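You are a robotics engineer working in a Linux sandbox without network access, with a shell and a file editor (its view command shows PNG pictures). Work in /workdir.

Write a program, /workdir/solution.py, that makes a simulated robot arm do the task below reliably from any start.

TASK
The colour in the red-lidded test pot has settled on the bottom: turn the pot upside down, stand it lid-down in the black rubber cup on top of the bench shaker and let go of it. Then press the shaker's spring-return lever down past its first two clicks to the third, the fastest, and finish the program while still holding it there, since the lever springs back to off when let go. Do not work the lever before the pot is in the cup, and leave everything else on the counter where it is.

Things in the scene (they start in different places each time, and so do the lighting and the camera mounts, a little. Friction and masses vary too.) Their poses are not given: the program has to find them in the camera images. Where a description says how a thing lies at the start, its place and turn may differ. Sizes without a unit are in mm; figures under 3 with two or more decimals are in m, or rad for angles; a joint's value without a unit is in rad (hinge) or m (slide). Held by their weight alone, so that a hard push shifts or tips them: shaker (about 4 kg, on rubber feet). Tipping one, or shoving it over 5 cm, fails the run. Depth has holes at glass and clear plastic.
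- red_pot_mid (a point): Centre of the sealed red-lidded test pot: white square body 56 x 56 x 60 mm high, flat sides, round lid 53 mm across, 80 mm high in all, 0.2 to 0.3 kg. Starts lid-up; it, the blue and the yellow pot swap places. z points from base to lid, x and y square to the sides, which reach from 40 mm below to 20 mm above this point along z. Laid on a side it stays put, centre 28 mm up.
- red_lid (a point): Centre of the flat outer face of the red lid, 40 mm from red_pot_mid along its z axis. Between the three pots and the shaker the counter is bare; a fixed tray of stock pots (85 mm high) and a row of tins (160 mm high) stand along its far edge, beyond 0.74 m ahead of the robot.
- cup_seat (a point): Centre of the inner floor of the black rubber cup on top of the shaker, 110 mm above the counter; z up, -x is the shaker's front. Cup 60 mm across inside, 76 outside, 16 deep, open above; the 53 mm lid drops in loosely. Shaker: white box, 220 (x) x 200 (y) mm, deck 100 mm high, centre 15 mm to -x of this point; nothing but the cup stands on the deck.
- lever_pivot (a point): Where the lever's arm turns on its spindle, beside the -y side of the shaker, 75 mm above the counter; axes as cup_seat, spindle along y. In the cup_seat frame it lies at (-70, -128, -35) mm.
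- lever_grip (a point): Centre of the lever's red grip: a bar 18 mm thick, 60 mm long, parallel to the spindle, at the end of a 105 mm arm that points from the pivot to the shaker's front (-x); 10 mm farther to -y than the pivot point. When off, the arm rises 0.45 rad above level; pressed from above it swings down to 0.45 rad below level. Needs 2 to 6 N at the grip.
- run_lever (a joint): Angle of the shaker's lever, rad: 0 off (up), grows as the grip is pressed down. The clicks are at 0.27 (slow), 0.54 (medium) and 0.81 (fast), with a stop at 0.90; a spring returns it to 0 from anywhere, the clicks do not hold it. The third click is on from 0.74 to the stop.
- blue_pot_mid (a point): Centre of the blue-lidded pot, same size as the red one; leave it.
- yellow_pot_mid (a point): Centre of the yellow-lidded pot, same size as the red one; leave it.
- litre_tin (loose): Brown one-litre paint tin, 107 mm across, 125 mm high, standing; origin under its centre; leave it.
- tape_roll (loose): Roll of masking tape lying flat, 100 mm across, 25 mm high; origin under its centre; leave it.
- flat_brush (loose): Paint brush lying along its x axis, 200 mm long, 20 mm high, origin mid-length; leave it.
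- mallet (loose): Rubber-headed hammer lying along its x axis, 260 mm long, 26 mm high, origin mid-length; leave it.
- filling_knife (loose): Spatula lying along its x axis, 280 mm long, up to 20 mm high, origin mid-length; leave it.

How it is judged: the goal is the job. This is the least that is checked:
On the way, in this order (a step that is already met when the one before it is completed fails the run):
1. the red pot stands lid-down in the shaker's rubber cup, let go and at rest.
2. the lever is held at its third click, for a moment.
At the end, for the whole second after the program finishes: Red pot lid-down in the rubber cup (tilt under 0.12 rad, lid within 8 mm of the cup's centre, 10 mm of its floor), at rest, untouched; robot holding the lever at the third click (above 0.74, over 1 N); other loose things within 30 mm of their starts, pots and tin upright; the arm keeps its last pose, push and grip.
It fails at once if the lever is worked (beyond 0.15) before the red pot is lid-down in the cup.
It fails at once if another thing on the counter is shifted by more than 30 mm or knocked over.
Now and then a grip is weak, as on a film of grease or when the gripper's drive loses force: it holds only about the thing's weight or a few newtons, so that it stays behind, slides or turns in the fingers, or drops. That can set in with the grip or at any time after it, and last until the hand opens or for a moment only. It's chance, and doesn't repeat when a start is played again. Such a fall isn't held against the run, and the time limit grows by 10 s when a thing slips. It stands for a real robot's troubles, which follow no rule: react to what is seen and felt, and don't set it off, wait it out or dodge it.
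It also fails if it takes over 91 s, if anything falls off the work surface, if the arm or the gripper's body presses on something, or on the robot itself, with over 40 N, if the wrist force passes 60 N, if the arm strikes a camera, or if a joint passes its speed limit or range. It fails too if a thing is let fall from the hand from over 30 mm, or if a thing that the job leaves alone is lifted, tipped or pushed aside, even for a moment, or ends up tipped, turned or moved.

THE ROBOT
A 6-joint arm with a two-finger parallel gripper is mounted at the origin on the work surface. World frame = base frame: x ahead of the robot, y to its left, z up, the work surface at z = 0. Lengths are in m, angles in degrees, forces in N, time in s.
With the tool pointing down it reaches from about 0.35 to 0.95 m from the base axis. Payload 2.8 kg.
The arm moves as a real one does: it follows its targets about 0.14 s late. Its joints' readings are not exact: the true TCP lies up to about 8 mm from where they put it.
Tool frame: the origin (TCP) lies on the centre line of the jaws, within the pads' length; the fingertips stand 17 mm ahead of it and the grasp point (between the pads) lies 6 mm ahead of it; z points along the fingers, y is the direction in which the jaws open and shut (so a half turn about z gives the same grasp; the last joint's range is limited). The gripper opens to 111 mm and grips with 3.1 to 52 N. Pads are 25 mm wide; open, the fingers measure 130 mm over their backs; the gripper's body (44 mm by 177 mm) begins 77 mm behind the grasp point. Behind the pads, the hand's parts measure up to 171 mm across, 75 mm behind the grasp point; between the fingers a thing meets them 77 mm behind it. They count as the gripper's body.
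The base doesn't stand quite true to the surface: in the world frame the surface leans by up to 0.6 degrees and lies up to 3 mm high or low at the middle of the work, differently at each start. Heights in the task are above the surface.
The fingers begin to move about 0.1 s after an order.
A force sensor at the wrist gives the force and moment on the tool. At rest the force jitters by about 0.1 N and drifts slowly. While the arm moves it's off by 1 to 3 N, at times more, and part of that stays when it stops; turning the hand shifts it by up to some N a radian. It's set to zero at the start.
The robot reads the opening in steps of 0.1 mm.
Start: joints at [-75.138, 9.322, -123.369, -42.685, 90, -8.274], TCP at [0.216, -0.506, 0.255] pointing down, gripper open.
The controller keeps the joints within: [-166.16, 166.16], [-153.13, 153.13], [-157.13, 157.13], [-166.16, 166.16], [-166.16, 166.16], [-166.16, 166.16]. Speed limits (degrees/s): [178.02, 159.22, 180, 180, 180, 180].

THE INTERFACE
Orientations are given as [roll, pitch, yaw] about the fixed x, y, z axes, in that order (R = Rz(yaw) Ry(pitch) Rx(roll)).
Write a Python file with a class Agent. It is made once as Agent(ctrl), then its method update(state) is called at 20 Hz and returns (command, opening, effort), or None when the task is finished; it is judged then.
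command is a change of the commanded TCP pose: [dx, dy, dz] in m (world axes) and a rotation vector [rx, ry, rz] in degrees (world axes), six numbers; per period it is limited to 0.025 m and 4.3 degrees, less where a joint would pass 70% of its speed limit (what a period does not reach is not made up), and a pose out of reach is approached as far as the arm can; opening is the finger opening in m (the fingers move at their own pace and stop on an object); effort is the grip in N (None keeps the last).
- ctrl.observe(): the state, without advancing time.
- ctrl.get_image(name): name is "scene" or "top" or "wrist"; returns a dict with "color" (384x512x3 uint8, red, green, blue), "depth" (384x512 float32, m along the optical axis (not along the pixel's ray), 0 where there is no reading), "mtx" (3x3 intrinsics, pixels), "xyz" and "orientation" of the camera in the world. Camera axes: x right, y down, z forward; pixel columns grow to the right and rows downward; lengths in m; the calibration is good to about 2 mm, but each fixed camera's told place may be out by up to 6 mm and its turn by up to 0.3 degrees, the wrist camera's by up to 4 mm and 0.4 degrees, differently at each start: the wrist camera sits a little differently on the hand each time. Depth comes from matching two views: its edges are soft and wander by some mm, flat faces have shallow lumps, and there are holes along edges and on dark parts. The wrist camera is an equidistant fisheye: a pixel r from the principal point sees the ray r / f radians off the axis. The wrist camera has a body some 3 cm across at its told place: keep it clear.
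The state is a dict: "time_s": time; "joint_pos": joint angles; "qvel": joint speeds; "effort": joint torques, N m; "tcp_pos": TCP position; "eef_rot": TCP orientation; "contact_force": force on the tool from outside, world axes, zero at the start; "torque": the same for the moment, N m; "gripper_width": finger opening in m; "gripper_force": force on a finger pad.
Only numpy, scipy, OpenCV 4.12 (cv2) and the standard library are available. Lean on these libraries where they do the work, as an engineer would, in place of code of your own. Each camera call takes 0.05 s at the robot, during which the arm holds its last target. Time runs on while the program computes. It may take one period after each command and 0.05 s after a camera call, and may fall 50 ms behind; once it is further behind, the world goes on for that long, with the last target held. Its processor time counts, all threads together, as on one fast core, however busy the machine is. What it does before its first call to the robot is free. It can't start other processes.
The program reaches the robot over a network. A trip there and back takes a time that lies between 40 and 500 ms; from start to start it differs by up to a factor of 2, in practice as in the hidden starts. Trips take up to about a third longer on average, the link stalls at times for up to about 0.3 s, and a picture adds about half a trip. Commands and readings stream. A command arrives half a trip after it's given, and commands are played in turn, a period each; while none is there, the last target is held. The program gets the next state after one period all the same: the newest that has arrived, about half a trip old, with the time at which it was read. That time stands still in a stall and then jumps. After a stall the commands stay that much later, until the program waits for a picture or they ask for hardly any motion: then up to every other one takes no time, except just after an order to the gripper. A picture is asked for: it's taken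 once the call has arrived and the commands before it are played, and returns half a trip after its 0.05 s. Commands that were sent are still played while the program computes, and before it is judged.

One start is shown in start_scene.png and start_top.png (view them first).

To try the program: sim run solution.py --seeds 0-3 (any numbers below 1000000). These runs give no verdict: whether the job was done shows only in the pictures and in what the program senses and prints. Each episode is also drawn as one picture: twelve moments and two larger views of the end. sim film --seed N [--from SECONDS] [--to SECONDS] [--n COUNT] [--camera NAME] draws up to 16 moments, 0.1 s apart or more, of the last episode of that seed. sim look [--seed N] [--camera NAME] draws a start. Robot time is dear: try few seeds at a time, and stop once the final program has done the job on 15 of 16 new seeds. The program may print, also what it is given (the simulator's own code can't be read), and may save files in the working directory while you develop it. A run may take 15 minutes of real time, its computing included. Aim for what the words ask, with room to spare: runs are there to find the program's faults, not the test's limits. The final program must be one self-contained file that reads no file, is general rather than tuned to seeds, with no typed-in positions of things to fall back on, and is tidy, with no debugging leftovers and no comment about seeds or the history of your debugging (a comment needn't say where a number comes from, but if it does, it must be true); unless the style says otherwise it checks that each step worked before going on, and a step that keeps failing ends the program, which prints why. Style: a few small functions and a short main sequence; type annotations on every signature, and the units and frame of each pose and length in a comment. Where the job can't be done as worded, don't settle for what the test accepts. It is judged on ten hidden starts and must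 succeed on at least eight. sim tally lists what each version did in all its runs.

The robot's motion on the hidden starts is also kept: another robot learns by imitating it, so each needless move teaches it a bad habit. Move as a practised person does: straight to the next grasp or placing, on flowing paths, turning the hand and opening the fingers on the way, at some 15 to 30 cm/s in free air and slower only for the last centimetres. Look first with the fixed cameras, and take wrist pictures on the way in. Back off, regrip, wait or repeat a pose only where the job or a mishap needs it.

View /workdir/start_scene.png

View /workdir/start_top.png

```bash
cd /workdir; ls -la; sim --help; sim run --help; sim look --help; sim film --help; nproc; python3 -V
```

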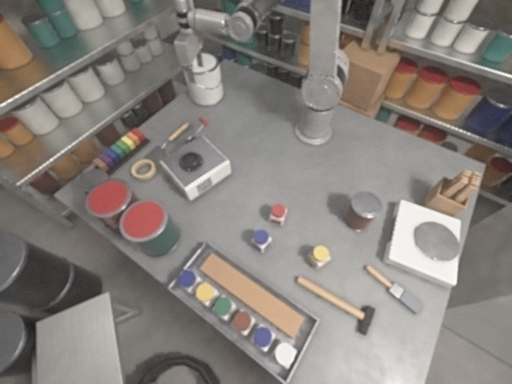

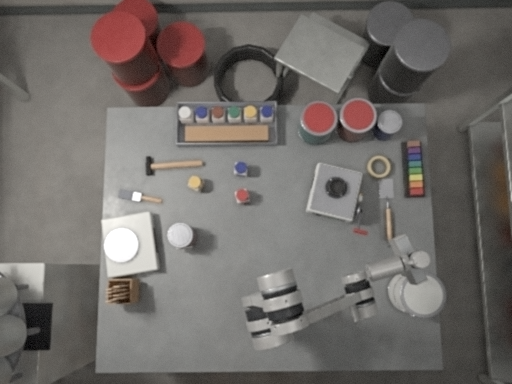

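```text
total 544
drwxr-xr-x  3 agent agent   4096 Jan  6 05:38 .
drwxr-xr-x 23 root  root    4096 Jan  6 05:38 ..
drwxr-xr-x  2 agent agent   4096 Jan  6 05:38 pics
-rw-r--r--  1 agent agent 280814 Jan  1  1970 start_scene.png
-rw-r--r--  1 agent agent 258677 Jan  1  1970 start_top.png
usage: sim [-h] {run,look,film,tally} ...

positional arguments:
  {run,look,film,tally}

options:
  -h, --help            show this help message and exit
usage: sim run [-h] [--seeds SEEDS] [--film] program

positional arguments:
  program

options:
  -h, --help     show this help message and exit
  --seeds SEEDS
  --film
usage: sim look [-h] [--seed SEED] [--camera CAMERA]

options:
  -h, --help       show this help message and exit
  --seed SEED
  --camera CAMERA
usage: sim film [-h] [--seed SEED] [--from START] [--to STOP] [--n N]
                [--camera CAMERA]

options:
  -h, --help       show this help message and exit
  --seed SEED
  --from START
  --to STOP
  --n N
  --camera CAMERA
4
Python 3.13.15
```

```bash
cd /workdir; for s in 1 2 3; do sim look --seed $s; done; sim look --seed 1 --camera wrist; ls pics; sim tally
```

```text
picture: /workdir/pics/look_1.png
picture: /workdir/pics/look_2.png
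picture: /workdir/pics/look_3.png
picture: /workdir/pics/look_4.png
look_1.png
look_2.png
look_3.png
look_4.png
no runs yet
```

View /workdir/pics/look_1.png

View /workdir/pics/look_2.png

View /workdir/pics/look_3.png

View /workdir/pics/look_4.png

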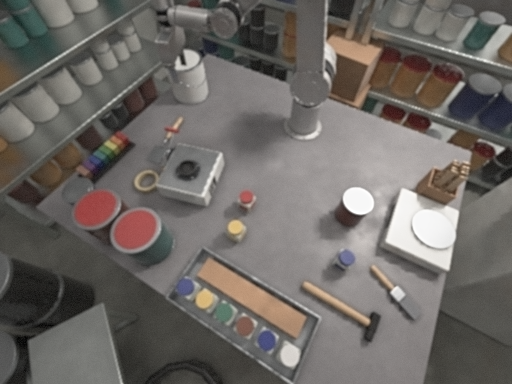

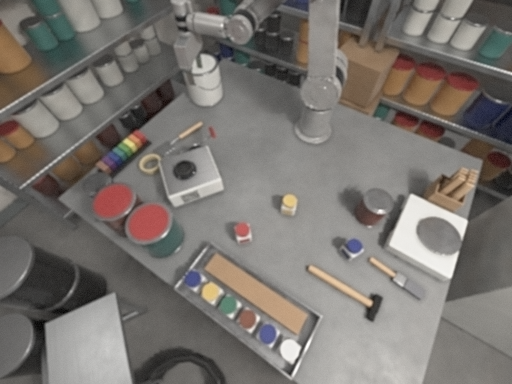

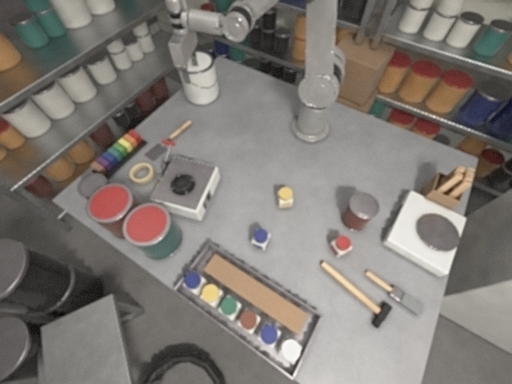

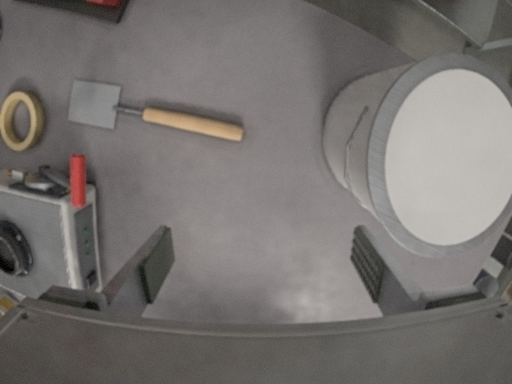

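```bash
mkdir -p /workdir/dev && cd /workdir && cat > dev/probe.py <<'E'
import numpy as np, pickle, time, os
from scipy.spatial.transform import Rotation as Rot
class Agent:
    def __init__(s, ctrl):
        s.c=ctrl; s.log=[]; s.im=[]; s.g=s.run(); s.st=None
    def snap(s,n):
        t0=s.c.observe()['time_s']; im=s.c.get_image(n); st=s.c.observe()
        s.im.append((n,im,st)); print(n,t0,st['time_s'],im['xyz'],im['orientation'],list(im))
    def go(s,p,R,T,op=0.111):
        p0,R0=s.p.copy(),s.R; n=int(T*20); rv=(R*R0.inv()).as_rotvec()
        for i in range(1,n+1):
            u=i/n; u=u*u*(3-2*u)
            pn=p0+(np.array(p)-p0)*u; Rn=Rot.from_rotvec(rv*u)*R0
            c=np.r_[pn-s.p,(Rn*s.R.inv()).as_rotvec(degrees=True)]; s.p,s.R=pn,Rn
            yield c,op,20
        for i in range(12): yield np.zeros(6),op,20
    def run(s):
        st=s.st; print(st)
        s.p=np.array(st['tcp_pos']); s.R=Rot.from_euler('xyz',st['eef_rot'],degrees=True); R0=s.R
        for n in ('top','scene','wrist'): s.snap(n)
        E=lambda *a:Rot.from_euler('xyz',a,degrees=True)
        yield from s.go([0.45,-0.3,0.28],E(0,0,20)*R0,1.5); s.snap('wrist')
        yield from s.go([0.5,0.0,0.25],E(0,40,0)*E(0,0,20)*R0,1.5,0.056); s.snap('wrist');s.snap('top');s.snap('scene')
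        yield from s.go([0.55,0.0,0.22],E(0,-45,0)*E(0,0,20)*R0,2,0.0); s.snap('wrist');s.snap('top');s.snap('scene')
        yield from s.go([0.55,0.1,0.22],E(45,0,0)*E(0,0,90)*R0,2); s.snap('wrist');s.snap('top');s.snap('scene')
        yield from s.go([0.5,-0.1,0.25],E(-45,0,0)*E(0,0,90)*R0,2); s.snap('wrist');s.snap('top');s.snap('scene')
        pickle.dump((s.log,s.im),open('/workdir/dev/probe.pkl','wb'))
    def update(s,st):
        s.st=st; r=next(s.g,None); s.log.append((st,s.p.copy(),s.R.as_quat(),r)); return r
E
time sim run dev/probe.py --seeds 0
```

```text
seed 0: ran (19.18 s)
  peaks (forces smoothed over 0.04 s; joint_speed as a share of its limit): {'wrist_N': 0.7, 'joint_speed': 0.7}
  printed:
    {'time_s': 0.0, 'joint_pos': array([ -75.13776378,    9.34372334, -123.40530131,  -42.65612761,
             90.00011688,   -8.27397027]), 'qvel': array([ 0.03983725, -0.0165391 , -0.10670359, -0.03304627, -0.08142166,
           -0.0108531 ]), 'effort': array([-5.48973436e-02, -3.01421370e+01,  1.67780567e+01, -4.39032988e+00,
            1.22112834e-03,  5.55483386e-03]), 'tcp_pos': array([ 0.21598711, -0.50535292,  0.25483711]), 'eef_rot': array([-1.79986516e+02,  9.19132718e-02, -6.68637828e+01]), 'contact_force': array([0., 0., 0.]), 'torque': array([-4.21478765e-05, -5.93034088e-04,  3.58732487e-04]), 'gripper_force': 0.0, 'gripper_width': 0.110908}
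    top 0.0 0.2417 [ 0.18689147 -0.00954001  2.01569774] [-171.11845688    0.30379018  -90.41924575] ['color', 'depth', 'mtx', 'xyz', 'orientation']
    scene 0.2417 0.5917 [0.90159551 0.28239331 0.98754077] [-150.51040671   -0.68699052  123.22872678] ['color', 'depth', 'mtx', 'xyz', 'orientation']
    wrist 0.5917 0.9333 [ 0.24983493 -0.57818149  0.4006358 ] [ 1.63555157e+02  8.76380377e-03 -1.56889303e+02] ['color', 'depth', 'mtx', 'xyz', 'orientation']
    wrist 3.025 3.4417 [ 0.50627185 -0.35742904  0.4266372 ] [ 1.63654641e+02 -3.94819628e-03 -1.36939060e+02] ['color', 'depth', 'mtx', 'xyz', 'orientation']
    wrist 5.5417 5.9333 [ 0.63716467 -0.0571176   0.32674111] [ 133.87519197  -27.96932031 -129.31552952] ['color', 'depth', 'mtx', 'xyz', 'orientation']
    top 5.9333 6.3083 [ 0.18689147 -0.00954001  2.01569774] [-171.11845688    0.30379018  -90.41924575] ['color', 'depth', 'mtx', 'xyz', 'orientation']
    scene 6.3083 6.6583 [0.90159551 0.28239331 0.98754077] [-150.51040671   -0.68699052  123.22872678] ['color', 'depth', 'mtx', 'xyz', 'orientation']
    wrist 9.2583 9.675 [ 0.49162874 -0.05697624  0.36669011] [-163.98887235   29.77117454 -128.04884516] ['color', 'depth', 'mtx', 'xyz', 'orientation']
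    top 9.675 10.025 [ 0.18689147 -0.00954001  2.01569774] [-171.11845688    0.30379018  -90.41924575] ['color', 'depth', 'mtx', 'xyz', 'orientation']
    scene 10.025 10.3667 [0.90159551 0.28239331 0.98754077] [-150.51040671   -0.68699052  123.22872678] ['color', 'depth', 'mtx', 'xyz', 'orientation']
    wrist 12.975 13.3333 [0.62380522 0.02516073 0.34990087] [-176.85167804   39.13000042  -59.64169212] ['color', 'depth', 'mtx', 'xyz', 'orientation']
    top 13.3333 13.6917 [ 0.18689147 -0.00954001  2.01569774] [-171.11845688    0.30379018  -90.41924575] ['color', 'depth', 'mtx', 'xyz', 'orientation']
    scene 13.6917 14.0667 [0.90159551 0.28239331 0.98754077] [-150.51040671   -0.68699052  123.22872678] ['color', 'depth', 'mtx', 'xyz', 'orientation']
    wrist 16.65 17.0083 [0.57398883 0.02865315 0.32555266] [140.25714396 -42.04487967 -58.11871369] ['color', 'depth', 'mtx', 'xyz', 'orientation']
    top 17.0083 17.425 [ 0.18689147 -0.00954001  2.01569774] [-171.11845688    0.30379018  -90.41924575] ['color', 'depth', 'mtx', 'xyz', 'orientation']
    scene 17.425 17.7917 [0.90159551 0.28239331 0.98754077] [-150.51040671   -0.68699052  123.22872678] ['color', 'depth', 'mtx', 'xyz', 'orientation']
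seed 0 drawn, picture: /workdir/pics/film_1_0.png
1 run

real	0m17.612s
user	0m0.020s
sys	0m0.010s
```

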